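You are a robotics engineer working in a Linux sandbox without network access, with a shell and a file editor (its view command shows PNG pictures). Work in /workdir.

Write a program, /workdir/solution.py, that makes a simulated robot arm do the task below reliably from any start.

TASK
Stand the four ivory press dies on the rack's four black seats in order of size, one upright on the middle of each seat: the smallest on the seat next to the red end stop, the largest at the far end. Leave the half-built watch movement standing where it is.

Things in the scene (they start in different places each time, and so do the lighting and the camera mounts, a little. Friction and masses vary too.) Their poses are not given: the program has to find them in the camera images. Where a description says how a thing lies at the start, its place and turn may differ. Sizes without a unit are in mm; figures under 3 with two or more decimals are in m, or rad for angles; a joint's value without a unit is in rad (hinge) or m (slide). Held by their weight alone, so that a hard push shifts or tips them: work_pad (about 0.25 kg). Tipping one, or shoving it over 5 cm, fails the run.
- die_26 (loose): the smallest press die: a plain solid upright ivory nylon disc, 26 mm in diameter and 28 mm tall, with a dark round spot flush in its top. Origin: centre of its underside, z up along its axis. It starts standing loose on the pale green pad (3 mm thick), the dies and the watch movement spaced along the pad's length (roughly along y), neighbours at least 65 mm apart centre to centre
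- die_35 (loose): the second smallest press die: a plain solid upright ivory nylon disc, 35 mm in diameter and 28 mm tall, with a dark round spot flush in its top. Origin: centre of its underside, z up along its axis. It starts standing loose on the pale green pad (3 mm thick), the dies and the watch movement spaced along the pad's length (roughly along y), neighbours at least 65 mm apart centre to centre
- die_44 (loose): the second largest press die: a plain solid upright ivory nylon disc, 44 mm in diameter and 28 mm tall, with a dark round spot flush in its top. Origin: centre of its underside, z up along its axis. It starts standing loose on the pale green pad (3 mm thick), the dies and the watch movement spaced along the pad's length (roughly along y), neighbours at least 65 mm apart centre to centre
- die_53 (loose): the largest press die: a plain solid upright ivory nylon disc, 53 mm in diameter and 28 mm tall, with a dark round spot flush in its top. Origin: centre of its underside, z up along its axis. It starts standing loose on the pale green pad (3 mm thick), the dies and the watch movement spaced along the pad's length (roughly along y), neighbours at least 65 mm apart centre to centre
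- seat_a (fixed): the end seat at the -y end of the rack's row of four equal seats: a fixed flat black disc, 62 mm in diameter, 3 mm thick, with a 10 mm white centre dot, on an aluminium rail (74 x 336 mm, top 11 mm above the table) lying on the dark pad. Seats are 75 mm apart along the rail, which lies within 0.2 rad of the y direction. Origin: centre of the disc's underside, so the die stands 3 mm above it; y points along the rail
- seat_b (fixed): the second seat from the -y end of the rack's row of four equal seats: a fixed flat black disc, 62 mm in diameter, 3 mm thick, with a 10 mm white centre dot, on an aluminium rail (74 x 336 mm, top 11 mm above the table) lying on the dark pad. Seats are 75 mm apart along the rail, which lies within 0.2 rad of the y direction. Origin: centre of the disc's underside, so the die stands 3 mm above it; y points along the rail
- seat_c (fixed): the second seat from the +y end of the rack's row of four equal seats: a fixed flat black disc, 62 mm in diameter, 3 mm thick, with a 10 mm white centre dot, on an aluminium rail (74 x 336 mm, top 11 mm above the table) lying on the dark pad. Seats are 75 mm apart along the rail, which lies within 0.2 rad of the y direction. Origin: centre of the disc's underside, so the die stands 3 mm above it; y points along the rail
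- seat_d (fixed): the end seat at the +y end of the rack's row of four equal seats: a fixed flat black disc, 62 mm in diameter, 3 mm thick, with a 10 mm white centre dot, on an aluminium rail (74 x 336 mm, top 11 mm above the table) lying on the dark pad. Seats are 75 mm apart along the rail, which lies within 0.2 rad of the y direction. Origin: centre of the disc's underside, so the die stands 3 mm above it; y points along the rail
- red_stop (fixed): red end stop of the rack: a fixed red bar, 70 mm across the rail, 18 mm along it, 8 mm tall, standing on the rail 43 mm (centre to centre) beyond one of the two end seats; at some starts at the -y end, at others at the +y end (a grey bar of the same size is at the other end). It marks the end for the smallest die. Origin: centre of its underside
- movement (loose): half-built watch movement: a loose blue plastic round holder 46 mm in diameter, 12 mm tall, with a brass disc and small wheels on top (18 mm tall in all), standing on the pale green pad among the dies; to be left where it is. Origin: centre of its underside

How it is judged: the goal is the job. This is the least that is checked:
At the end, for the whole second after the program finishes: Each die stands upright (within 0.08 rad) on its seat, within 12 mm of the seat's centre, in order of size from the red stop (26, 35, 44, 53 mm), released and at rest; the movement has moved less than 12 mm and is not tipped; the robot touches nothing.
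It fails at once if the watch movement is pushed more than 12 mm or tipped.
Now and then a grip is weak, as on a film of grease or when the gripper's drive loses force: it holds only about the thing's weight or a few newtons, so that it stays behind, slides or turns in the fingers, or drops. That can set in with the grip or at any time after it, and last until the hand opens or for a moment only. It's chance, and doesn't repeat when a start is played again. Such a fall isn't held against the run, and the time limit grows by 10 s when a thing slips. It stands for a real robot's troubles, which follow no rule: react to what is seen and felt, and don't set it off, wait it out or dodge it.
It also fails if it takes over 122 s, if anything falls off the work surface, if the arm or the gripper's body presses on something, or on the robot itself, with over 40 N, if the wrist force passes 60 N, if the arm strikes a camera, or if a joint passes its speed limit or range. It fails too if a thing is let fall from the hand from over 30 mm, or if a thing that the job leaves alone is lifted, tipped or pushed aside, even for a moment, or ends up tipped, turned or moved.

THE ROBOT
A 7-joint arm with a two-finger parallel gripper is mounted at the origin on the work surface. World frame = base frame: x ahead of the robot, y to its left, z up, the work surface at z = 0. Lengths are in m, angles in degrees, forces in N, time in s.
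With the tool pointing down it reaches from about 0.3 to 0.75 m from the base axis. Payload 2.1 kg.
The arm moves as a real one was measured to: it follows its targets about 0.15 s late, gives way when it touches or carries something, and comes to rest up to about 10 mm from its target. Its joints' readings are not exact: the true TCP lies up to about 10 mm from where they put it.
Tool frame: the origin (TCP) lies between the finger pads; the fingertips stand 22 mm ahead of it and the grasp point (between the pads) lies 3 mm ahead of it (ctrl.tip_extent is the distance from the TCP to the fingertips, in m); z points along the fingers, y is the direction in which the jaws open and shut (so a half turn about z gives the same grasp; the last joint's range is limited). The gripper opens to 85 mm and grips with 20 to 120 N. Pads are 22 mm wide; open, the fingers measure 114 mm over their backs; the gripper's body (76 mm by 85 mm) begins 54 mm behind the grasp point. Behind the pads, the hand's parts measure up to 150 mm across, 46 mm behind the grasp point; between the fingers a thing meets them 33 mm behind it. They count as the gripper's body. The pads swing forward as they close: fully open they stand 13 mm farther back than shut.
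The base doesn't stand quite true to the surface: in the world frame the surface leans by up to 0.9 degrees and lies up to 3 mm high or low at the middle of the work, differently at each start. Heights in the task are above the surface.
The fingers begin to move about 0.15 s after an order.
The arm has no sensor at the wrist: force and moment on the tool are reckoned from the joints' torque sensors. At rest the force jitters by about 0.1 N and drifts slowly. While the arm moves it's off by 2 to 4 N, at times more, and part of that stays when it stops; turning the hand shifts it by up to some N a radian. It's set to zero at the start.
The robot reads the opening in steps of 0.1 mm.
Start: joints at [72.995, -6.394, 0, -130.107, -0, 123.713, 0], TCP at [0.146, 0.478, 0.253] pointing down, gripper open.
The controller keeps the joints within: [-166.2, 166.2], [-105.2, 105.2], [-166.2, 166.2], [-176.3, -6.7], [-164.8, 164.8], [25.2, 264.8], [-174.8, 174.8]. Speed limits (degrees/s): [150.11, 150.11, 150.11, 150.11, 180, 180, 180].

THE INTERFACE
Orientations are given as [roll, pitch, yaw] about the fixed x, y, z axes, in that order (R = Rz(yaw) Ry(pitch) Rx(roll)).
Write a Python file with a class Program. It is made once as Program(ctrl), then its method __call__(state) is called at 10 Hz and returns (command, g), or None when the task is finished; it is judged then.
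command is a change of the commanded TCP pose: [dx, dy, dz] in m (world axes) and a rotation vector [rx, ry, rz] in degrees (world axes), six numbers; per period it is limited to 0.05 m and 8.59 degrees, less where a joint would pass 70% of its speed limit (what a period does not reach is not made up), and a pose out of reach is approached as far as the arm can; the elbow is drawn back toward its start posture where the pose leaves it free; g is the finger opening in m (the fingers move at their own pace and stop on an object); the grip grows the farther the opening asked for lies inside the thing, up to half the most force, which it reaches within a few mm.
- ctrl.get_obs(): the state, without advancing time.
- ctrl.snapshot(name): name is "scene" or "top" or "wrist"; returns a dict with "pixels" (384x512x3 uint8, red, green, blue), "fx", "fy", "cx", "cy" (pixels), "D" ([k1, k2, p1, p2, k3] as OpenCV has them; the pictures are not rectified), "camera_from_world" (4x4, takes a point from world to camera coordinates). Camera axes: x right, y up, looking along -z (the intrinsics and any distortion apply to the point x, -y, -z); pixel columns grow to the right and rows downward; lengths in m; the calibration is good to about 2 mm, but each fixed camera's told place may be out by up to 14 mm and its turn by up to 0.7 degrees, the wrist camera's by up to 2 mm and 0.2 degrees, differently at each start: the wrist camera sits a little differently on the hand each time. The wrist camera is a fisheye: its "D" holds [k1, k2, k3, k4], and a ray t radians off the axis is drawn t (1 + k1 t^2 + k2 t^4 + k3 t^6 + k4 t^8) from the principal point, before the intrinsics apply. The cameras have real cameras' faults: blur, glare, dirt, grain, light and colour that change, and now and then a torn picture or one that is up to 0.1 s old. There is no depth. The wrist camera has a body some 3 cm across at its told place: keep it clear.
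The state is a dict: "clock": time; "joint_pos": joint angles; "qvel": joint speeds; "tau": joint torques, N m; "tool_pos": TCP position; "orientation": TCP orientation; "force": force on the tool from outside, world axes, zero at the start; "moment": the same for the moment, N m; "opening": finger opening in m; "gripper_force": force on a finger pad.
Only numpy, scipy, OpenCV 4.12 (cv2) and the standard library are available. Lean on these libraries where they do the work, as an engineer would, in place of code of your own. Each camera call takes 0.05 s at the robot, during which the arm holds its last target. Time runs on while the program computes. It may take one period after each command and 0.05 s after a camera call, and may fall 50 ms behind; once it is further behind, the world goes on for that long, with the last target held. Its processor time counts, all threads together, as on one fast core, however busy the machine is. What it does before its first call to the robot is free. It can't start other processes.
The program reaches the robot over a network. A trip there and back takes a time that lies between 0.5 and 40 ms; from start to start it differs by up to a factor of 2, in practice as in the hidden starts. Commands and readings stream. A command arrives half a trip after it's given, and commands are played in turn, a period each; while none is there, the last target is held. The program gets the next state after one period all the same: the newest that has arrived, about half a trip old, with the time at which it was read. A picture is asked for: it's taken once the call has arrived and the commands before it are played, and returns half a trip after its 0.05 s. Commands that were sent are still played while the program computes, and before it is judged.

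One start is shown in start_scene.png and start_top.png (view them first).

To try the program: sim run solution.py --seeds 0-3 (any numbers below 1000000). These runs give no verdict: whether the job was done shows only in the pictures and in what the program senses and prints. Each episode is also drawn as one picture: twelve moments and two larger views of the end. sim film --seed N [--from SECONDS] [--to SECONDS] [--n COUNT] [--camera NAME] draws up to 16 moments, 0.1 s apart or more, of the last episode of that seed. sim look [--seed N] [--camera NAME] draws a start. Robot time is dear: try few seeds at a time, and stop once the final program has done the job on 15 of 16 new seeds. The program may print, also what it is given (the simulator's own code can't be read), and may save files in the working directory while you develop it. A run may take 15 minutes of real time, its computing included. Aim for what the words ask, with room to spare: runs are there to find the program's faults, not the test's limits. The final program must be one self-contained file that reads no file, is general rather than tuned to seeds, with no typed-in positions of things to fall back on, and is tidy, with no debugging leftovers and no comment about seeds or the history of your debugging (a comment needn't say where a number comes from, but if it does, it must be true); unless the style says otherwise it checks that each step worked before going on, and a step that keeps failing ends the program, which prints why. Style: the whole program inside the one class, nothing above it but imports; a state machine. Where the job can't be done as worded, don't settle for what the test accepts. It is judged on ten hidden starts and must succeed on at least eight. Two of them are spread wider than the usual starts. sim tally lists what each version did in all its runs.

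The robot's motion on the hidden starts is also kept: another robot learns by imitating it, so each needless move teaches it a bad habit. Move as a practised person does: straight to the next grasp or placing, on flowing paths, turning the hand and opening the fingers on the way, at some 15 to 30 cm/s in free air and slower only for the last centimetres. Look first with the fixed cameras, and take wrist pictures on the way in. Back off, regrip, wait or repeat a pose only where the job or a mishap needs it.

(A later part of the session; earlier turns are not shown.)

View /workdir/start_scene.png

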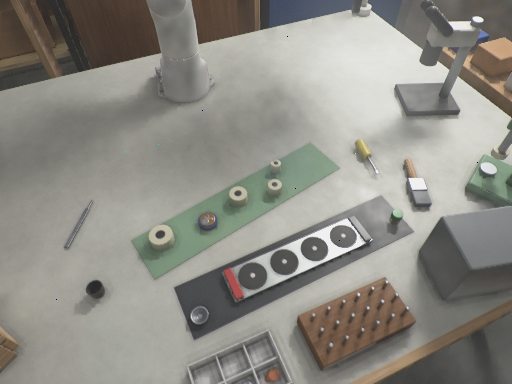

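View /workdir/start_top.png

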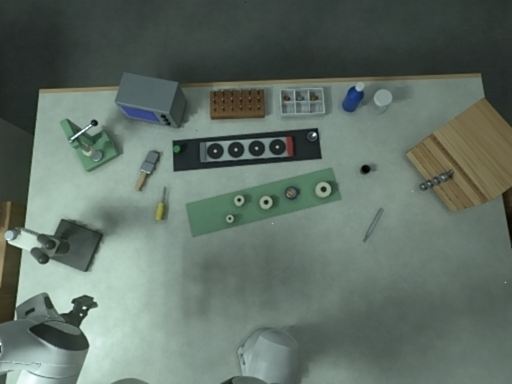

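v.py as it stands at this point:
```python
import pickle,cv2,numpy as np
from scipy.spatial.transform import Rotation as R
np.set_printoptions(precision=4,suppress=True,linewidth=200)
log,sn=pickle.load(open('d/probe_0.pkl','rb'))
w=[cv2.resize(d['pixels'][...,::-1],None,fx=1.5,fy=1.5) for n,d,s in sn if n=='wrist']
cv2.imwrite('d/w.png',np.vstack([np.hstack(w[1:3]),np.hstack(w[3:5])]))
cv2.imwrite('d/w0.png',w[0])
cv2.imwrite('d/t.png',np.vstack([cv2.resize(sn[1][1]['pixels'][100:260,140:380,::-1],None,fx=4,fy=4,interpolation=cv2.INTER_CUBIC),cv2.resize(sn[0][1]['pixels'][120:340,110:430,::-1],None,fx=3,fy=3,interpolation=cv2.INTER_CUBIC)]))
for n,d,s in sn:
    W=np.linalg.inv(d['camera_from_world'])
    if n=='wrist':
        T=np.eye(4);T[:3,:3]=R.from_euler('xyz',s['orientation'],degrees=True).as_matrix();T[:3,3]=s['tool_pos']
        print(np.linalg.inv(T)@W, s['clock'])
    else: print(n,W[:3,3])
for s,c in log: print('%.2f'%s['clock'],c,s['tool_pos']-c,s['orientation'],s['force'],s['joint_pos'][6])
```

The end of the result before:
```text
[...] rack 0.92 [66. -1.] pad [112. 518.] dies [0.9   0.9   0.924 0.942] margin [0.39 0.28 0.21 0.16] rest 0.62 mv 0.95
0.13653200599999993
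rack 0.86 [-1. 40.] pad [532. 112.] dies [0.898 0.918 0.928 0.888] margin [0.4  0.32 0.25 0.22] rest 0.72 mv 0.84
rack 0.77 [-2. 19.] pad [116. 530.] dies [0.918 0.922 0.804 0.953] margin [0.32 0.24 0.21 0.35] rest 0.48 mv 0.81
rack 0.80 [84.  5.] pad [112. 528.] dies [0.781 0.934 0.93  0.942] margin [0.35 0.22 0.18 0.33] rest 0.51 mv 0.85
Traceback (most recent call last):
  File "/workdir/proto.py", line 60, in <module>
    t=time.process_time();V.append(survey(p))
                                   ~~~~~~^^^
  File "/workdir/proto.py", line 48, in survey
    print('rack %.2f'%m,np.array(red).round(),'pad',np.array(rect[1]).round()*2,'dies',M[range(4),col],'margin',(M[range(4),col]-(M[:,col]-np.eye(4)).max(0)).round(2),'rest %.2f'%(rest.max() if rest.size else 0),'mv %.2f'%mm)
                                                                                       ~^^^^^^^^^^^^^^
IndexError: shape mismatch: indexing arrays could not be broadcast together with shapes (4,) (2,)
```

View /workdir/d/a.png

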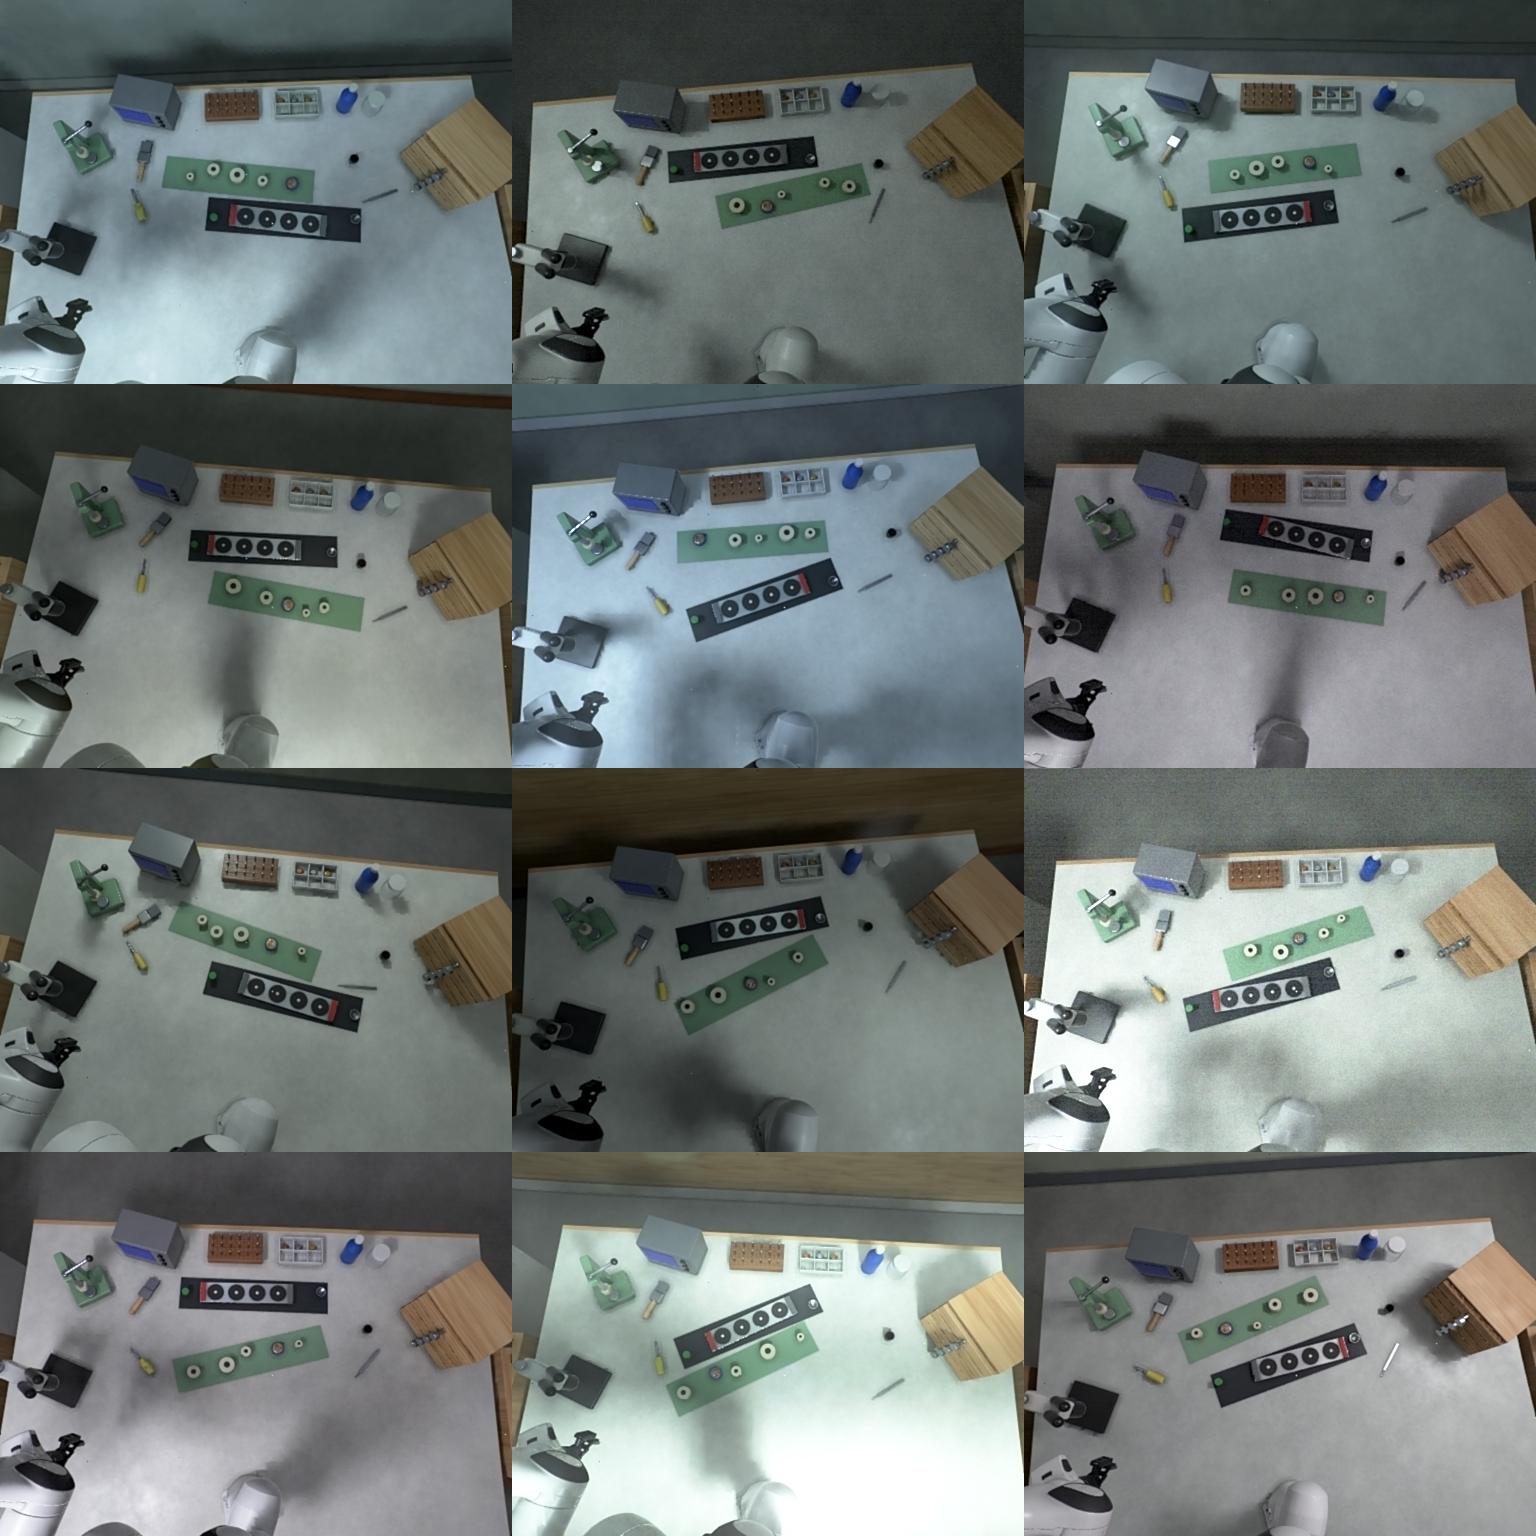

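```bash
cd /workdir; cat > solution.py <<'E'
import itertools

import cv2
import numpy as np
from scipy import linalg, ndimage, optimize, special
from scipy.spatial.transform import Rotation


class Program:
    """Stands four press dies on the rack's seats in order of size."""

    # The things (m).
    DIAMETERS = (0.026, 0.035, 0.044, 0.053)
    DIE_HEIGHT = 0.028
    SPOT = 0.4  # a die's spot over its diameter
    PAD_TOP = 0.003
    SEAT_TOP = 0.014
    SEAT_RADIUS = 0.031
    DOT_RADIUS = 0.005
    SEAT_OFFSETS = np.array([-1.5, -0.5, 0.5, 1.5]) * 0.075
    STOP_OFFSET = 0.1555
    MOVEMENT_RADIUS = 0.023
    MOVEMENT_HEIGHT = 0.018
    MOVEMENT, RACK = 4, 5  # rows of the map, after the four dies

    # The motion (m, s).
    PERIOD = 0.1
    LAG = 0.155
    SPEED = 0.28
    END_SPEED = 0.05
    ACCELERATION = 0.7
    UP = np.array([0.0, 0.0, 1.0])
    TIP_HEIGHT = 0.007  # fingertips above the underside of a gripped die
    OPEN_MARGIN = 0.026
    SQUEEZE = 0.010
    TOUCH_FORCE = 4.0
    TOLERANCE = 0.006
    MAX_TRIES = 5

    def __init__(self, ctrl):
        cv2.setNumThreads(1)
        self.ctrl = ctrl
        self.obs = ctrl.get_obs()
        self.ref = np.array(self.obs["tool_pos"])
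        self.ref_rot = self.rotation(self.obs)
        self.cmd, self.cmd_rot = self.ref.copy(), self.ref_rot
        self.bias = np.zeros(6)
        self.sent = [(self.obs["clock"] - 1, self.cmd, self.cmd_rot)]
        self.velocity = np.zeros(3)
        self.finger = self.obs["opening"]
        self.touching = False
        self.held = None
        self.die = None
        self.tries = [0] * 4
        self.unchecked = None
        self.enter(self.survey)

    def __call__(self, state):
        elapsed = state["clock"] - self.obs["clock"]
        if elapsed > 0.02:
            self.velocity = (state["tool_pos"] - self.obs["tool_pos"]) / elapsed
        self.obs = state
        self.ticks += 1
        self.estimate_bias()
        self.state()
        if self.state is None:
            return None
        return self.command(), self.finger

    # ---------------------------------------------------------------- states

    def enter(self, state):
        self.state, self.ticks = state, 0

    def give_up(self, why):
        print("Stopped:", why)
        self.enter(None)

    def survey(self):
        """Find everything with the fixed cameras."""
        for camera in ("top", "scene"):
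            if self.start_map(self.ctrl.snapshot(camera)):
                self.todo = self.best_order()
                return self.next_die()
        if self.ticks >= self.MAX_TRIES:
            self.give_up("the fixed cameras do not show the rack and all four dies")

    def next_die(self):
        if not self.todo:
            self.plan(lambda: self.rest, self.yaw(), 0.0, 0.0, [], gentle=False)
            return self.enter(self.withdraw)
        self.die = self.todo[0]
        self.tries[self.die] += 1
        if self.tries[self.die] > self.MAX_TRIES:
            return self.give_up(f"{self.name()} keeps failing to reach its seat")
        self.sightings = 0
        self.plan(self.grasp_point, self.grasp_yaw(), 0.020, 0.032, [0.17, 0.09, 0.045])
        self.enter(self.reach)

    def reach(self):
        """Go to the die, opening the fingers and taking pictures on the way."""
        if self.progress > 0.15:
            self.finger = self.DIAMETERS[self.die] + self.OPEN_MARGIN
        if not self.check_placed():
            return
        if self.picture_due():
            self.sightings += self.die in self.look()
        if self.remaining < 0.04 and not self.sightings:
            return self.lose("is not where it was expected")
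        if self.advance() and self.settled(0.003):
            self.finger = self.DIAMETERS[self.die] - self.SQUEEZE
            self.enter(self.grip)

    def grip(self):
        self.touching = self.obs["gripper_force"] > 1
        error = self.obs["opening"] - self.DIAMETERS[self.die]
        if abs(error) < 0.003 and (self.obs["gripper_force"] > 15 or self.ticks > 8):
            self.held = self.die
            self.in_hand = self.rotation(self.obs).inv().apply(
                self.things[self.die] - self.obs["tool_pos"])
            self.in_hand[1] = 0
            self.touching = False
            self.plan(self.place_point, self.place_yaw(), 0.020, 0.028, [0.15, 0.085, 0.04])
            self.enter(self.carry)
            self.carry()
        elif error < -0.004 or self.ticks > 15:
            self.lose("was not gripped")

    def carry(self):
        if self.obs["opening"] < self.DIAMETERS[self.die] - 0.004:
            return self.lose("slipped from the fingers")
        if self.picture_due():
            self.look()
        if self.remaining > 0.012:
            self.free_force = self.obs["force"][2]
        self.touching = self.remaining < 0.006
        if self.advance() or self.obs["force"][2] - self.free_force > 2 * self.TOUCH_FORCE:
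            self.enter(self.set_down)

    def set_down(self):
        """Creep down until the seat carries the die."""
        self.touching = True
        if self.obs["force"][2] - self.free_force > self.TOUCH_FORCE or self.ticks > 8:
            self.finger = self.DIAMETERS[self.die] + 0.02
            return self.enter(self.release)
        self.ref = self.ref - 0.0012 * self.UP

    def release(self):
        if self.obs["opening"] > self.DIAMETERS[self.die] + 0.004:
            self.relocate(self.die, self.held_top(), 0.003)
            self.held, self.touching = None, False
            self.unchecked = self.todo.pop(0)
            self.rest = self.ref + 0.09 * self.UP
            self.next_die()
        elif self.ticks > 20:
            self.give_up("the fingers do not open")

    def check_placed(self):
        if self.unchecked is None or self.travelled < 0.02:
            return True
        die, self.unchecked = self.unchecked, None
        seen = self.look()
        miss = np.linalg.norm((self.things[die] - self.seat(self.seat_of[die]))[:2])
        print(self.name(die), die in seen, "miss %.1f" % (miss * 1e3))
        return True

    def withdraw(self):
        if self.check_placed() and self.advance():
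            print("All four dies stand on their seats.")
            self.enter(None)

    def lose(self, why):
        print(self.name(), why)
        self.held, self.touching = None, False
        self.finger = 0.085
        self.rest = self.ref + 0.1 * self.UP
        self.plan(lambda: self.rest, self.yaw(), 0.0, 0.0, [], gentle=False)
        self.enter(self.search)

    def search(self):
        if self.advance() and self.ticks > 15:
            self.look()
            self.ctrl.snapshot("top"), self.ctrl.snapshot("scene")
            self.give_up("lost")

    def name(self, die=None):
        return f"the {self.DIAMETERS[self.die if die is None else die] * 1000:.0f} mm die"

    # -------------------------------------------------------------- planning

    def best_order(self):
        """The order of dies with the least travel of the empty hand."""
        def travel(order):
            starts = [self.ref] + [self.seat(self.seat_of[die]) for die in order]
            return sum(np.linalg.norm(self.things[die] - at) for die, at in zip(order, starts))
        return list(min(itertools.permutations(range(4)), key=travel))

    @staticmethod
    def pad_setback(opening):
        return 0.013 * (opening / 0.085) ** 2.5

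    def grasp_point(self):
        reach = self.ctrl.tip_extent - self.pad_setback(self.DIAMETERS[self.die])
        return self.things[self.die] + (self.TIP_HEIGHT + reach - self.DIE_HEIGHT) * self.UP

    def place_point(self):
        top = self.seat(self.seat_of[self.die]) + self.DIE_HEIGHT * self.UP
        return top - self.goal_rot.apply(self.in_hand)

    def held_top(self):
        return self.obs["tool_pos"] + self.rotation(self.obs).apply(self.in_hand)

    def free_yaw(self, at, wanted):
        """The yaw nearest the wanted one that leaves the open fingers room."""
        yaws = wanted + np.radians(np.arange(-90, 91, 3))
        reach = (self.DIAMETERS[self.die] + self.OPEN_MARGIN) / 2 + 0.018
        room = np.full(len(yaws), 0.016)
        for i, radius in enumerate([d / 2 for d in self.DIAMETERS] + [self.MOVEMENT_RADIUS]):
            if i != self.die:
                dx, dy = (self.things[i] - at)[:2]
                across = np.abs(dx * np.cos(yaws) + dy * np.sin(yaws)) - 0.013
                along = np.abs(dy * np.cos(yaws) - dx * np.sin(yaws)) - reach
                gap = np.hypot(np.maximum(across, 0), np.maximum(along, 0)) - radius
                room = np.minimum(room, gap)
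        beyond = np.abs(yaws - np.pi / 2) > np.radians(85)
        return yaws[np.argmax(room - 0.003 * np.abs(yaws - wanted) - beyond)]

    def grasp_yaw(self):
        return self.free_yaw(self.things[self.die], np.pi / 2 + self.x[-1])

    def place_yaw(self):
        square = np.pi / 2 + self.x[-1]
        wanted = np.clip(self.yaw(), square - 0.25, square + 0.25)
        return self.free_yaw(self.seat(self.seat_of[self.die]), wanted)

    def yaw(self):
        return self.ref_rot.as_euler("xyz")[2]

    def plan(self, goal, yaw, rise, descent, pictures, gentle=True):
        """Lay an arch to goal(), with a vertical rise and descent, and time it."""
        self.goal = goal
        self.start_rot, self.goal_rot = self.ref_rot, Rotation.from_euler("xyz", [np.pi, 0, yaw])
        start, end = self.ref, goal()
        a, b = start + rise * self.UP, end + descent * self.UP
        handle = 0.03 + 0.1 * np.linalg.norm((end - start)[:2]) if descent else 0.0
        if start[2] > b[2] + handle:
            a, controls = start, [start, b + max(handle, 0.7 * (start[2] - b[2])) * self.UP]
        else:
            controls = [a + handle * self.UP, b + handle * self.UP]
        u = np.linspace(0, 1, 80)[:, None]
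        weights = special.comb(3, range(4)) * u ** np.arange(4) * (1 - u) ** np.arange(3, -1, -1)
        points = np.vstack([start, weights @ np.array([a, *controls, b]), end])
        knots = np.r_[0, np.cumsum(np.linalg.norm(np.diff(points, axis=0), axis=1))]
        s = np.linspace(0, knots[-1], 200)
        path = np.column_stack([np.interp(s, knots, c) for c in points.T])
        ds = s[1]
        bend = np.linalg.norm(np.gradient(np.gradient(path, ds, axis=0), ds, axis=0), axis=1)
        bend = ndimage.uniform_filter1d(bend, 7)
        v = np.minimum(self.SPEED, np.sqrt(self.ACCELERATION / (bend + 1e-6)))
        if gentle:
            v = np.minimum(v, self.END_SPEED * (0.6 + (s[-1] - s) / 0.025))
        v[[0, -1]] = 0
        v = np.sqrt(np.min(v ** 2 + 2 * self.ACCELERATION * np.abs(s[:, None] - s), axis=1))
        times = np.r_[0, np.cumsum(2 * ds / (v[1:] + v[:-1]))]
        ticks = np.linspace(0, times[-1], int(np.ceil(times[-1] / self.PERIOD)) + 1)[1:]
        self.steps = list(np.interp(ticks, times, s))
        self.s, self.path = s, path
        self.turn_span = knots[1], knots[-2]
        self.pictures = list(pictures)
        self.shift = np.zeros(3)
        self.travelled, self.remaining, self.progress = 0.0, s[-1], 0.0
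        self.waited = 0

    def advance(self):
        """Move one period along the path, bent toward the goal's newest estimate."""
        if self.steps:
            self.travelled = self.steps.pop(0)
        self.remaining = self.s[-1] - self.travelled
        self.progress = np.interp(self.travelled, self.turn_span, [0, 1])
        blend = self.progress ** 2 * (3 - 2 * self.progress)
        self.shift += 0.6 * (self.goal() - self.path[-1] - self.shift)
        self.ref = np.array([np.interp(self.travelled, self.s, c) for c in self.path.T])
        self.ref += blend * self.shift
        turn = (self.goal_rot * self.start_rot.inv()).as_rotvec()
        self.ref_rot = Rotation.from_rotvec(blend * turn) * self.start_rot
        return not self.steps

    def settled(self, tolerance):
        self.waited += 1
        error = self.goal() - self.obs["tool_pos"]
        return (np.linalg.norm(error[:2]) < tolerance and abs(error[2]) < 0.009) or self.waited > 6

    def picture_due(self):
        due = [d for d in self.pictures if d >= self.remaining and self.travelled > 0.02]
        self.pictures = self.pictures[len(due):]
        return bool(due)

    # --------------------------------------------------------------- control

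    @staticmethod
    def rotation(obs):
        return Rotation.from_euler("xyz", obs["orientation"], degrees=True)

    def estimate_bias(self):
        """Track how far the arm stays from its delayed target."""
        if self.touching:
            return
        times, positions, rotations = zip(*self.sent)
        index = np.interp(self.obs["clock"] - self.LAG, times, range(len(times)))
        i, j, part = int(index), int(np.ceil(index)), index % 1
        position = positions[i] + part * (positions[j] - positions[i])
        turn = Rotation.from_rotvec(part * (rotations[j] * rotations[i].inv()).as_rotvec())
        twist = (self.rotation(self.obs) * (turn * rotations[i]).inv()).as_rotvec()
        error = np.r_[self.obs["tool_pos"] - position, twist] - self.bias
        self.bias += np.repeat([0.35, 0.15], 3) * error
        limit = np.repeat([0.015, 0.04], 3)
        self.bias = np.clip(self.bias, -limit, limit)

    def command(self):
        move = self.ref - self.bias[:3] - self.cmd
        turn = (Rotation.from_rotvec(-self.bias[3:]) * self.ref_rot * self.cmd_rot.inv()).as_rotvec()
        move *= min(1, 0.035 / (np.linalg.norm(move) + 1e-9))
        turn *= min(1, 0.12 / (np.linalg.norm(turn) + 1e-9))
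        now = max(self.ctrl.get_obs()["clock"], self.sent[-1][0] + 1e-4)
        before = (now, self.cmd, self.cmd_rot)
        self.cmd, self.cmd_rot = self.cmd + move, Rotation.from_rotvec(turn) * self.cmd_rot
        self.sent = self.sent[-8:] + [before, (now + 0.98 * self.PERIOD, self.cmd, self.cmd_rot)]
        return np.r_[move, np.degrees(turn)]

    # ------------------------------------------------------------------- map

    @property
    def things(self):
        """Centres of the tops of the dies, the movement and the row of seats."""
        return self.x[:-1].reshape(6, 3)

    def seat(self, index):
        along = np.array([-np.sin(self.x[-1]), np.cos(self.x[-1]), 0])
        return self.things[self.RACK] + self.SEAT_OFFSETS[index] * along

    def jacobian(self, row, offset=0.0):
        jacobian = np.zeros((3, 19))
        jacobian[:, 3 * row:3 * row + 3] = np.eye(3)
        jacobian[:2, -1] = -offset * np.cos(self.x[-1]), -offset * np.sin(self.x[-1])
        return jacobian

    @staticmethod
    def shared(covariance, count=6):
        return np.kron(np.ones((count, count)), covariance)

    def relocate(self, die, top, sigma):
        rows = slice(3 * die, 3 * die + 3)
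        self.things[die] = top
        self.P[rows], self.P[:, rows] = 0, 0
        self.P[rows, rows] = sigma ** 2 * np.eye(3)

    def start_map(self, picture):
        rack, loose = self.find_rack(picture), self.find_loose(picture)
        if rack is None or loose is None:
            return False
        centre, angle, red_end = rack
        self.seat_of = [0, 1, 2, 3] if red_end == 0 else [3, 2, 1, 0]
        self.x = np.r_[loose.ravel(), centre, angle]
        common = self.shared(np.diag([0.012, 0.012, 0.005]) ** 2)
        self.P = linalg.block_diag(common + 0.004 ** 2 * np.eye(18), 0.025 ** 2)
        self.last_look = None
        return True

    def look(self):
        """Take a wrist picture, update the map and tell which dies were seen."""
        picture = self.ctrl.snapshot("wrist")
        obs = self.ctrl.get_obs()
        eye = self.eye(picture)
        if self.last_look is not None:
            moved = np.linalg.norm(eye - self.last_look)
            self.P[:-1, :-1] += moved * (self.shared(0.005 ** 2 * np.eye(3)) + 0.002 ** 2 * np.eye(18))
        self.last_look = eye
        if "hand_from_camera" not in vars(self):
            self.hand_from_camera = None
        hand = self.rotation(obs), obs["tool_pos"]
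        blockers = self.hand_shapes(*hand, obs["opening"])
        tops = self.things[:4].copy()
        if self.held is not None:
            tops[self.held] = hand[1] + hand[0].apply(self.in_hand)
            found = self.measure(picture, tops[self.held], self.held, blockers, 0.015)
            self.note("held", found, tops[self.held], hand)
            if found:
                self.in_hand = hand[0].inv().apply(found[0] - hand[1])
                self.in_hand[1] = 0
        dies = [self.cylinder(top, d / 2) for top, d in zip(tops, self.DIAMETERS)]
        targets = [(i, tops[i], self.jacobian(i), dies[:i] + dies[i + 1:])
                   for i in range(4) if i != self.held]
        targets += [(None, self.seat(i), self.jacobian(self.RACK, offset), dies)
                    for i, offset in enumerate(self.SEAT_OFFSETS)]
        timing = 0.03 ** 2 * np.outer(self.velocity, self.velocity) + 0.0007 ** 2 * np.eye(3)
        rows, errors, noises, seen = [], [], [], []
        for die, expected, jacobian, others in targets:
            if np.linalg.norm((expected - eye)[:2]) > 1.2 * (eye[2] - expected[2]):
                continue
            spread = jacobian @ self.P @ jacobian.T + timing
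            window = min(0.035, 0.004 + 3 * np.sqrt(spread[0, 0] + spread[1, 1]))
            found = self.measure(picture, expected, die, blockers + others, window)
            self.note(die, found, expected, hand)
            if found:
                error, noise = found[0] - expected, found[1]
                if error @ np.linalg.solve(spread + noise, error) < 20:
                    rows.append(jacobian), errors.append(error), noises.append(noise)
                    seen.append(die)
        if rows:
            H = np.vstack(rows)
            S = H @ self.P @ H.T + linalg.block_diag(*noises) + self.shared(timing, len(rows))
            gain = np.linalg.solve(S, H @ self.P).T
            self.x = self.x + gain @ np.concatenate(errors)
            self.P = self.P - gain @ S @ gain.T
        return seen

    def note(self, *a):
        pass

    # ---------------------------------------------------------------- vision

    @staticmethod
    def eye(picture):
        return np.linalg.inv(picture["camera_from_world"])[:3, 3]

    @staticmethod
    def rectify(picture, origin, step, size):
        """The picture as laid on the level plane through origin, and where it is valid."""
        T = np.diag([1, -1, -1]) @ picture["camera_from_world"][:3]
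        H = np.column_stack([T[:, 0] * step, T[:, 1] * step, T @ np.r_[origin, 1]])
        K = np.array([[picture["fx"], 0, picture["cx"]], [0, picture["fy"], picture["cy"]], [0, 0, 1]])
        lens = cv2.fisheye if len(picture["D"]) == 4 else cv2
        u, v = lens.initUndistortRectifyMap(K, picture["D"], np.linalg.inv(H), np.eye(3), size, cv2.CV_32FC1)
        rows, columns = picture["pixels"].shape[:2]
        valid = (u > 1) & (u < columns - 2) & (v > 1) & (v < rows - 2)
        image = cv2.remap(picture["pixels"], u, v, cv2.INTER_LINEAR, borderMode=cv2.BORDER_REPLICATE)
        return image.astype(np.float32), valid.astype(np.float32)

    @staticmethod
    def match(image, valid, step, radii, levels):
        """Correlation, over the valid pixels, with concentric rings of the given levels."""
        n = int(radii[-1] / step)
        r = np.hypot(*np.mgrid[-n:n + 1, -n:n + 1]) * step
        disc = (r <= radii[-1]).astype(np.float32)
        rings = sum(rise * special.ndtr((r - edge) / step) for edge, rise in zip(radii, np.diff(levels)))
        rings = ((rings - rings[disc > 0].mean()) * disc).astype(np.float32)
        image = (image - image.mean()) * valid

        def total(values, kernel):
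            return cv2.filter2D(values, -1, kernel, borderType=cv2.BORDER_CONSTANT)

        count = np.maximum(total(valid, disc), 1)
        sum_i, sum_r = total(image, disc), total(valid, rings)
        var_i = np.maximum(total(image ** 2, disc) - sum_i ** 2 / count, 0) + 9 * count
        var_r = np.maximum(total(valid, rings ** 2) - sum_r ** 2 / count, 0.01 * count)
        score = (total(image, rings) - sum_i * sum_r / count) / np.sqrt(var_i * var_r)
        return score * (count > 0.3 * disc.sum())

    def match_die(self, image, valid, step, die):
        radius = self.DIAMETERS[die] / 2
        return self.match(image[..., 0], valid, step, (self.SPOT * radius, radius, radius + 0.006), (0, 1, 0.3))

    def match_seat(self, image, valid, step):
        radii = self.DOT_RADIUS, self.SEAT_RADIUS, self.SEAT_RADIUS + 0.006
        return self.match(image.mean(axis=2), valid, step, radii, (1, 0, 0.7))

    def overview(self, picture, height):
        """The arm's working area, white-balanced on the table."""
        origin, step = np.array([0.25, -0.44, height]), 0.002
        image, valid = self.rectify(picture, origin, step, (270, 440))
        image *= 150 / np.median(image[::4, ::4], axis=(0, 1)).clip(1)
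        return image, valid, origin, step

    def find_rack(self, picture):
        """The rack's centre, its angle and its red end (0 is toward -y), or None."""
        image, valid, origin, step = self.overview(picture, self.SEAT_TOP)
        seats = self.match_seat(image, valid, step)
        fits = []
        for angle in np.radians(np.arange(-35, 36)):
            along = np.array([-np.sin(angle), np.cos(angle)]) / step
            row = sum(np.roll(seats, np.round(-offset * along).astype(int), (1, 0))
                      for offset in self.SEAT_OFFSETS)
            _, score, _, pixel = cv2.minMaxLoc(row / 4)
            fits.append((score, angle, pixel, along))
        score, angle, pixel, along = max(fits, key=lambda fit: fit[0])
        redness = [cv2.getRectSubPix(image[..., 0] - image[..., 1], (15, 3),
                                     tuple(pixel + end * self.STOP_OFFSET * along)).mean()
                   for end in (-1, 1)]
        if score < 0.6 or np.ptp(redness) < 12:
            return None
        return origin + step * np.r_[pixel, 0], angle, int(np.argmax(redness))

    def find_loose(self, picture):
        """The tops of the four dies and of the movement, or None."""
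        image, valid, origin, step = self.overview(picture, self.PAD_TOP + self.DIE_HEIGHT)
        red, green, blue = cv2.split(cv2.GaussianBlur(image, (0, 0), 1.5))
        greenness = (green - np.maximum(red, blue)) / (green + 20)
        on_pad = cv2.blur((greenness > 0.06).astype(np.float32), (45, 45)) > 0.25
        scores = np.array([self.match_die(image, valid, step, die) * on_pad for die in range(4)])
        best = scores.max(axis=0)
        peaks = np.argwhere((best == ndimage.maximum_filter(best, 21)) & (best > 0.5))
        table = ndimage.maximum_filter(scores, (1, 3, 3))[:, peaks[:, 0], peaks[:, 1]]
        dies, chosen = optimize.linear_sum_assignment(table, maximize=True)
        if len(dies) < 4 or table[dies, chosen].min() < 0.7:
            return None
        pixels = peaks[chosen, ::-1]
        radii = self.MOVEMENT_RADIUS, self.MOVEMENT_RADIUS + 0.01
        movement = self.match(2 * green - red - blue, valid, step, radii, (0, 1)) * on_pad
        for pixel in pixels:
            cv2.circle(movement, pixel.tolist(), int(0.048 / step), 0, -1)
        _, score, _, pixel = cv2.minMaxLoc(movement)
        if score < 0.5:
            return None
        tops = origin + step * np.c_[np.vstack([pixels, pixel]), np.zeros(5)]
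        height = self.PAD_TOP + self.MOVEMENT_HEIGHT
        ray = tops[4] - self.eye(picture)
        tops[4] += ray * (height - tops[4, 2]) / ray[2]
        return tops

    def cylinder(self, top, radius):
        angles = np.linspace(0, 2 * np.pi, 16, endpoint=False)
        rim = top + (radius + 0.002) * np.c_[np.cos(angles), np.sin(angles), 0 * angles]
        return np.vstack([rim, rim - self.DIE_HEIGHT * self.UP])

    def hand_shapes(self, rotation, position, opening):
        """Corners of boxes around the parts of the hand that can hide things."""
        half, tip = opening / 2, self.ctrl.tip_extent - self.pad_setback(opening)
        boxes = [((-0.04, 0.04), (-0.045, 0.045), (-0.09, -0.052))]
        for side in (-1, 1):
            boxes += [((-0.014, 0.014), side * (half + np.array([-0.002, 0.014])), (tip - 0.045, tip + 0.002)),
                      ((-0.021, 0.021), side * (half + np.array([0.0, 0.035])), (-0.07, tip - 0.034))]
        return [position + rotation.apply(list(itertools.product(*box))) for box in boxes]

    def measure(self, picture, expected, die, blockers, window):
        """Centre and covariance of a die's top (a seat's if die is None), or None."""
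        radius = self.SEAT_RADIUS if die is None else self.DIAMETERS[die] / 2
        step, eye = 0.001, self.eye(picture)
        n = int((radius + 0.008 + window) / step)
        origin = expected - n * step * np.array([1, 1, 0])
        image, valid = self.rectify(picture, origin, step, (2 * n + 1, 2 * n + 1))
        for corners in blockers:
            rays = corners - eye
            if corners[:, 2].max() > expected[2] + 0.005 and rays[:, 2].max() < -0.005:
                shadow = (eye + rays * (expected[2] - eye[2]) / rays[:, 2:] - origin)[:, :2] / step
                cv2.fillConvexPoly(valid, cv2.convexHull(shadow.round().astype(np.int32)), 0)
        if valid.mean() < 0.1:
            return None
        score = self.match_seat(image, valid, step) if die is None else self.match_die(image, valid, step, die)
        near = cv2.circle(np.zeros(score.shape, np.uint8), (n, n), int(window / step), 1, -1)
        _, best, _, pixel = cv2.minMaxLoc(score, near)
        self.debug = [image, valid, best]
        if best < 0.55:
            return None
        angles = np.linspace(0, 2 * np.pi, 60, endpoint=False)
        spokes = np.c_[np.cos(angles), np.sin(angles)]
        if die is None:
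            rings = [(self.DOT_RADIUS, -1, spokes[::3]), (radius, 1, spokes)]
        else:
            # On the near side the rim has only the die's own wall behind it.
            far = spokes[spokes @ (expected - eye)[:2] > -0.002]
            rings = [(self.SPOT * radius, 1, spokes[::2]), (radius, -1, far)]
        fit = self.fit_rings(image.mean(axis=2) if die is None else image[..., 0], valid, pixel, rings, step)
        if fit is None:
            return None
        (u, v, scale), covariance = fit
        ray = origin + step * np.array([u, v, 0]) - eye
        spread = np.column_stack([[step, 0, 0], [0, step, 0], -ray / scale]) / scale
        floor = 0.003 ** 2 * (ray @ ray) * np.eye(3) + 0.012 ** 2 * np.outer(ray, ray)
        return eye + ray / scale, spread @ covariance @ spread.T + floor

    def fit_rings(self, image, valid, centre, rings, step):
        """Centre and scale of concentric edges, each given as (radius, sign, spokes)."""
        radii = np.concatenate([np.full(len(s), r / step) for r, _, s in rings])
        signs = np.concatenate([np.full(len(s), sign) for _, sign, s in rings])
        spokes = np.vstack([s for _, _, s in rings])
        across = np.linspace(-4, 4, 33)
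        grid = (centre + (radii[:, None] + across)[..., None] * spokes[:, None]).astype(np.float32)
        clear = cv2.remap(valid, grid, None, cv2.INTER_NEAREST).min(axis=1) > 0
        profiles = cv2.remap(image, grid, None, cv2.INTER_CUBIC)
        slopes = signs[:, None] * ndimage.gaussian_filter1d(profiles, 2.5, axis=1, order=1, mode="nearest")
        peak = slopes.argmax(axis=1)
        strength = slopes.max(axis=1)
        use = clear & (peak > 2) & (peak < len(across) - 3) & (strength > 0.7)
        if use.sum() < 20 or (use & (radii == radii.max())).sum() < 10:
            return None
        weights = np.maximum(slopes[use] - 0.6 * strength[use, None], 0)
        found = radii[use] + weights @ across / weights.sum(axis=1)
        points = centre + found[:, None] * spokes[use]
        radii, signs = radii[use], signs[use]

        def residuals(p):
            # p[3] is how far the bright side of each edge bleeds into the dark side.
            edges = np.linalg.norm(points - p[:2], axis=1) - p[2] * radii + p[3] * signs
            return np.r_[edges, 0.5 * p[3]]

        fit = optimize.least_squares(residuals, np.r_[centre, 1, 0], loss="soft_l1", f_scale=0.3,
                                     x_scale=[1, 1, 0.05, 1], ftol=1e-3, max_nfev=12)
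        self.debug += [points, fit.x, np.median(np.abs(fit.fun))]
        if np.mean(np.abs(fit.fun) < 0.7) < 0.7:
            return None
        return fit.x[:3], 0.6 ** 2 * np.linalg.pinv(fit.jac.T @ fit.jac)[:3, :3]
E
cat > off.py <<'E'
import pickle,cv2,numpy as np,time
from solution import Program
np.set_printoptions(precision=1,suppress=True,linewidth=200)
log,sn=pickle.load(open('d/probe_0.pkl','rb'))
class C:
    tip_extent=.022
    def get_obs(s): return s.o
    def snapshot(s,n): return s.p
c=C();c.o=log[0][0]
T=[]
class D(Program):
    def measure(s,*a):
        s.debug=None; return super().measure(*a)
    def note(s,k,f,e,h):
        d=s.debug
        if d is None: return
        print(k,e*1e3,None if f is None else (f[0]*1e3,np.sqrt(np.diag(f[1]))*1e3),'%.2f'%d[2],(np.round(d[4][2]*100,1),np.round(d[4][3],2),round(d[5],2)) if len(d)>3 else '')
        im=cv2.resize((d[0]*(.5+.5*d[1][...,None]))[...,::-1].astype(np.uint8),None,fx=3,fy=3)
        if len(d)>3:
            for p in d[3]: cv2.circle(im,(p*3+1).round().astype(int),1,(0,0,255),-1)
        T.append(cv2.resize(im,(256,256)))
p=D(c)
for k in (0,1):
    t=time.process_time();print(p.start_map(sn[k][1]),time.process_time()-t,p.things*1e3,p.x[-1]*57.3,p.seat_of)
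for n,d,o in sn[3:]:
    if n=='wrist':
        c.o=o;c.p=d;t=time.process_time();print(p.look(),time.process_time()-t)
print(p.things*1e3)
T+=[T[0]*0]*(-len(T)%6)
cv2.imwrite('d/a.png',np.vstack([np.hstack(T[i:i+6]) for i in range(0,len(T),6)]))
E
python3 off.py
```

View /workdir/d/a.png

```text
True 0.23105978699999996 [[424.  340.   31. ]
 [396.  100.   31. ]
 [382.  198.   31. ]
 [392.  -96.   31. ]
 [387.5   0.5  21. ]
 [666.  -16.   14. ]] 1.0000736613927508 [0, 1, 2, 3]
True 0.19758370199999997 [[458.  330.   31. ]
 [426.   96.   31. ]
 [416.  190.   31. ]
 [418.  -96.   31. ]
 [403.    0.1  21. ]
 [688.  -18.   14. ]] 0.0 [0, 1, 2, 3]
1 [426.  96.  31.] (array([424.8,  90.3,  32.4]), array([1.1, 1.2, 4.7])) 0.96 (np.float64(100.5), np.float64(-0.06), np.float64(0.11))
2 [416. 190.  31.] (array([410.8, 184.1,  33.6]), array([1.1, 2.2, 4.4])) 0.97 (np.float64(100.9), np.float64(-0.26), np.float64(0.12))
3 [418. -96.  31.] (array([ 421.5, -104. ,   37.9]), array([1.1, 2.3, 4.3])) 0.92 (np.float64(102.3), np.float64(-0.25), np.float64(0.13))
None [ 688.  -130.5   14. ] None 0.86 (np.float64(104.2), np.float64(0.21), np.float64(0.51))
None [688.  -55.5  14. ] None 0.93 (np.float64(106.0), np.float64(0.21), np.float64(0.54))
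None [688.   19.5  14. ] None 0.00 
[1, 2, 3] 0.070374524
1 [424.7  90.1  33.3] (array([419.4,  95.9,  27.1]), array([1.2, 3.4, 3.8])) 0.97 (np.float64(97.5), np.float64(0.09), np.float64(0.15))
3 [ 421.3 -104.4   36.4] (array([ 415.9, -103.5,   35.1]), array([0.9, 0.8, 3.2])) 0.97 (np.float64(99.5), np.float64(-0.22), np.float64(0.11))
[1, 3] 0.01756540299999987
1 [419.6  92.1  31.1] (array([421.2,  94.2,  32.5]), array([1. , 1.8, 2.9])) 0.98 (np.float64(100.7), np.float64(-0.05), np.float64(0.09))
2 [406.8 185.4  32.7] (array([406.7, 188.6,  32.4]), array([1. , 3. , 2.7])) 0.97 (np.float64(99.9), np.float64(0.13), np.float64(0.12))
3 [ 416.5 -103.6   35. ] (array([ 418.5, -101.6,   36.8]), array([0.9, 1.3, 2.5])) 0.92 (np.float64(101.0), np.float64(-0.29), np.float64(0.08))
[1, 2, 3] 0.025220350000000114
1 [420.9  93.9  32.2] (array([419. ,  88. ,  32.5]), array([1.8, 1.8, 3.2])) 0.72 (np.float64(100.1), np.float64(-0.09), np.float64(0.12))
2 [406.7 187.6  32.9] (array([408. , 177.2,  36.9]), array([2. , 3.1, 3.1])) 0.73 (np.float64(101.9), np.float64(-0.11), np.float64(0.21))
3 [ 418.2 -102.    36.2] (array([ 416.7, -107.2,   35. ]), array([1.7, 1.5, 2.9])) 0.94 (np.float64(99.4), np.float64(0.06), np.float64(0.12))
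None [ 683.5 -133.9   16.3] None 0.29 
None [683.5 -58.9  16.3] None -0.00 
None [683.5  16.1  16.3] None -0.00 
None [683.5  91.1  16.3] None 0.00 
[1, 2, 3] 0.06705611099999986
[[ 452.4  321.7   33.3]
 [ 419.3   88.7   32.6]
 [ 405.8  181.8   33.2]
 [ 417.2 -106.3   35.7]
 [ 397.4   -8.2   23.3]
 [ 682.4  -26.3   16.3]]
```

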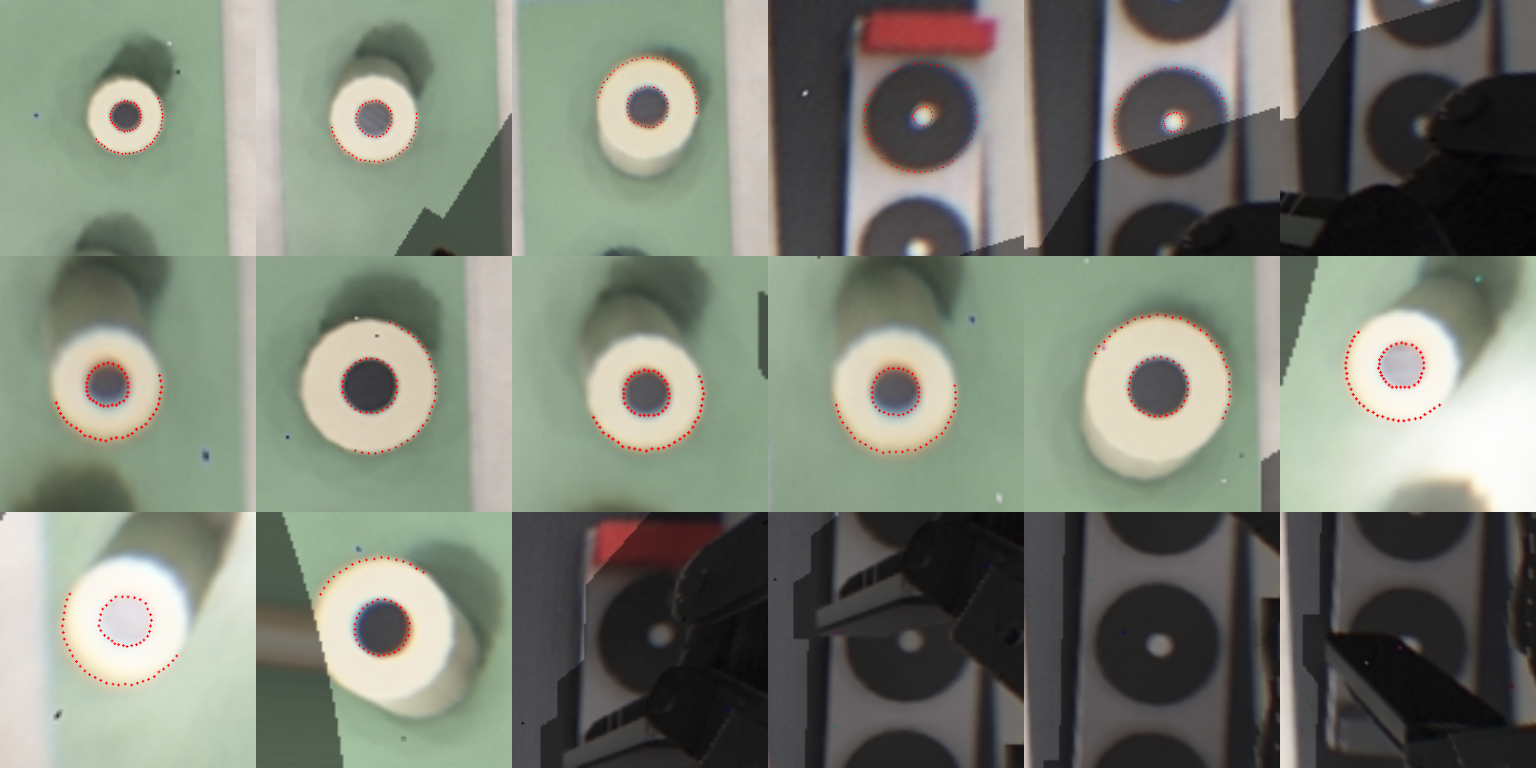

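```bash
cd /workdir; python3 - <<'E'
s=open('solution.py').read()
s=s.replace('''[((-0.04, 0.04), (-0.045, 0.045), (-0.09, -0.052))]''','''[((-0.035, 0.035), (-0.045, 0.045), (-0.09, -0.075))]''')
s=s.replace('''((-0.014, 0.014), side * (half + np.array([-0.002, 0.014])), (tip - 0.045, tip + 0.002)),''','''((-0.013, 0.013), side * (half + np.array([-0.002, 0.012])), (tip - 0.045, tip + 0.002)),''')
s=s.replace('''((-0.021, 0.021), side * (half + np.array([0.0, 0.035])), (-0.07, tip - 0.034))]''','''((-0.018, 0.018), side * (half + np.array([0.0, 0.032])), (-0.07, tip - 0.042))]''')
s=s.replace("image.mean(axis=2) if die is None else image[..., 0], valid","image.mean(axis=2), valid")
open('solution.py','w').write(s)
E
cat > devtail.py <<'E'


import pickle as _pk, time as _tm, os as _os, zlib as _z
_Base = Program
class _Ctl:
    def __init__(s, c, o): s.c=c; s.o=o; s.tip_extent=c.tip_extent
    def get_obs(s): return s.c.get_obs()
    def snapshot(s, n):
        d=s.c.snapshot(n); s.o.L['snaps'].append((n,d,s.c.get_obs(),s.o.state.__name__,s.o.die)); return d
class Program(_Base):
    def __init__(s, ctrl):
        s.L=dict(snaps=[],ticks=[],meas=[]); s.t0=_tm.time()
        super().__init__(_Ctl(ctrl,s))
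    def measure(s, pic, e, die, *a, **k):
        s.debug=None
        f=super().measure(pic,e,die,*a,**k)
        s.L['meas'].append((len(s.L['snaps'])-1,die,s.held,e.copy(),f,s.velocity.copy(),(a,k))); return f
    def __call__(s, st):
        t=_tm.process_time()
        try: r=super().__call__(st)
        except Exception:
            import traceback; print(traceback.format_exc()); r=None
        r=s.fault(st,r)
        s.L['ticks'].append(dict(st=st,state=s.state.__name__ if s.state else None,ref=s.ref.copy(),cmd=s.cmd.copy(),bias=s.bias.copy(),g=s.finger,die=s.die,cpu=_tm.process_time()-t,goal=s.goal() if hasattr(s,'goal') else None,rem=getattr(s,'remaining',0),x=s.x.copy() if hasattr(s,'x') else None,ih=getattr(s,'in_hand',np.zeros(3)).copy()))
        if r is None or st['clock']>118:
            s.L['seat_of']=getattr(s,'seat_of',None)
            for n in ('top','scene'): s.L[n]=s.ctrl.c.snapshot(n)
            name='/workdir/d/r%08x.pkl'%_z.crc32(s.L['snaps'][0][1]['pixels'].tobytes()+str(s.t0).encode())
            _pk.dump(s.L,open(name,'wb')); print('LOG',name); return None
        return r
    def fault(s, st, r): return r
E
cat > go.sh <<'E'
#!/bin/bash
cat solution.py devtail.py $2 > dev.py; sim run dev.py --seeds $1
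E
chmod +x go.sh
cat > ov.py <<'E'
import pickle,cv2,numpy as np
from solution import Program
log,sn=pickle.load(open('d/probe_0.pkl','rb'))
class C:
    tip_extent=.022
    def get_obs(s): return log[0][0]
p=Program(C())
def ov(d,o):
    im=cv2.resize((255*(d['pixels'][...,::-1]/255)**.6).astype(np.uint8),None,fx=2,fy=2)
    K=np.array([[d['fx'],0,d['cx']],[0,d['fy'],d['cy']],[0,0,1]]);T=np.diag([1,-1,-1])@d['camera_from_world'][:3]
    for b in p.hand_shapes(p.rotation(o),o['tool_pos'],o['opening']):
        q=b@T[:,:3].T+T[:,3];q=(q[:,:2]/q[:,2:]).astype(np.float32);h=cv2.convexHull(q)[:,0]
        h=np.vstack([np.linspace(a,b,10) for a,b in zip(h,np.roll(h,-1,0))])
        cv2.polylines(im,[(cv2.fisheye.distortPoints(h[None].astype(float),K,d['D'])[0]*2).astype(np.int32)],True,(0,0,255))
    return im
if __name__=='__main__': cv2.imwrite('d/a.png',ov(*sn[6][1:]))
E
python3 ov.py; ./go.sh 0
```

View /workdir/d/a.png

```text
seed 0: ran (31.76 s, 1.22 s of it while the program computed)
  peaks (forces smoothed over 0.04 s; joint_speed as a share of its limit): {'wrist_N': 9.97, 'joint_speed': 0.53}
  printed:
    the 26 mm die False miss 4.7
    the 53 mm die True miss 5.3
    the 44 mm die True miss 5.8
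    the 35 mm die True miss 3.9
    All four dies stand on their seats.
    LOG /workdir/d/r1f1c79aa.pkl
seed 0 drawn, picture: /workdir/pics/film_2_0.png
1 run
```

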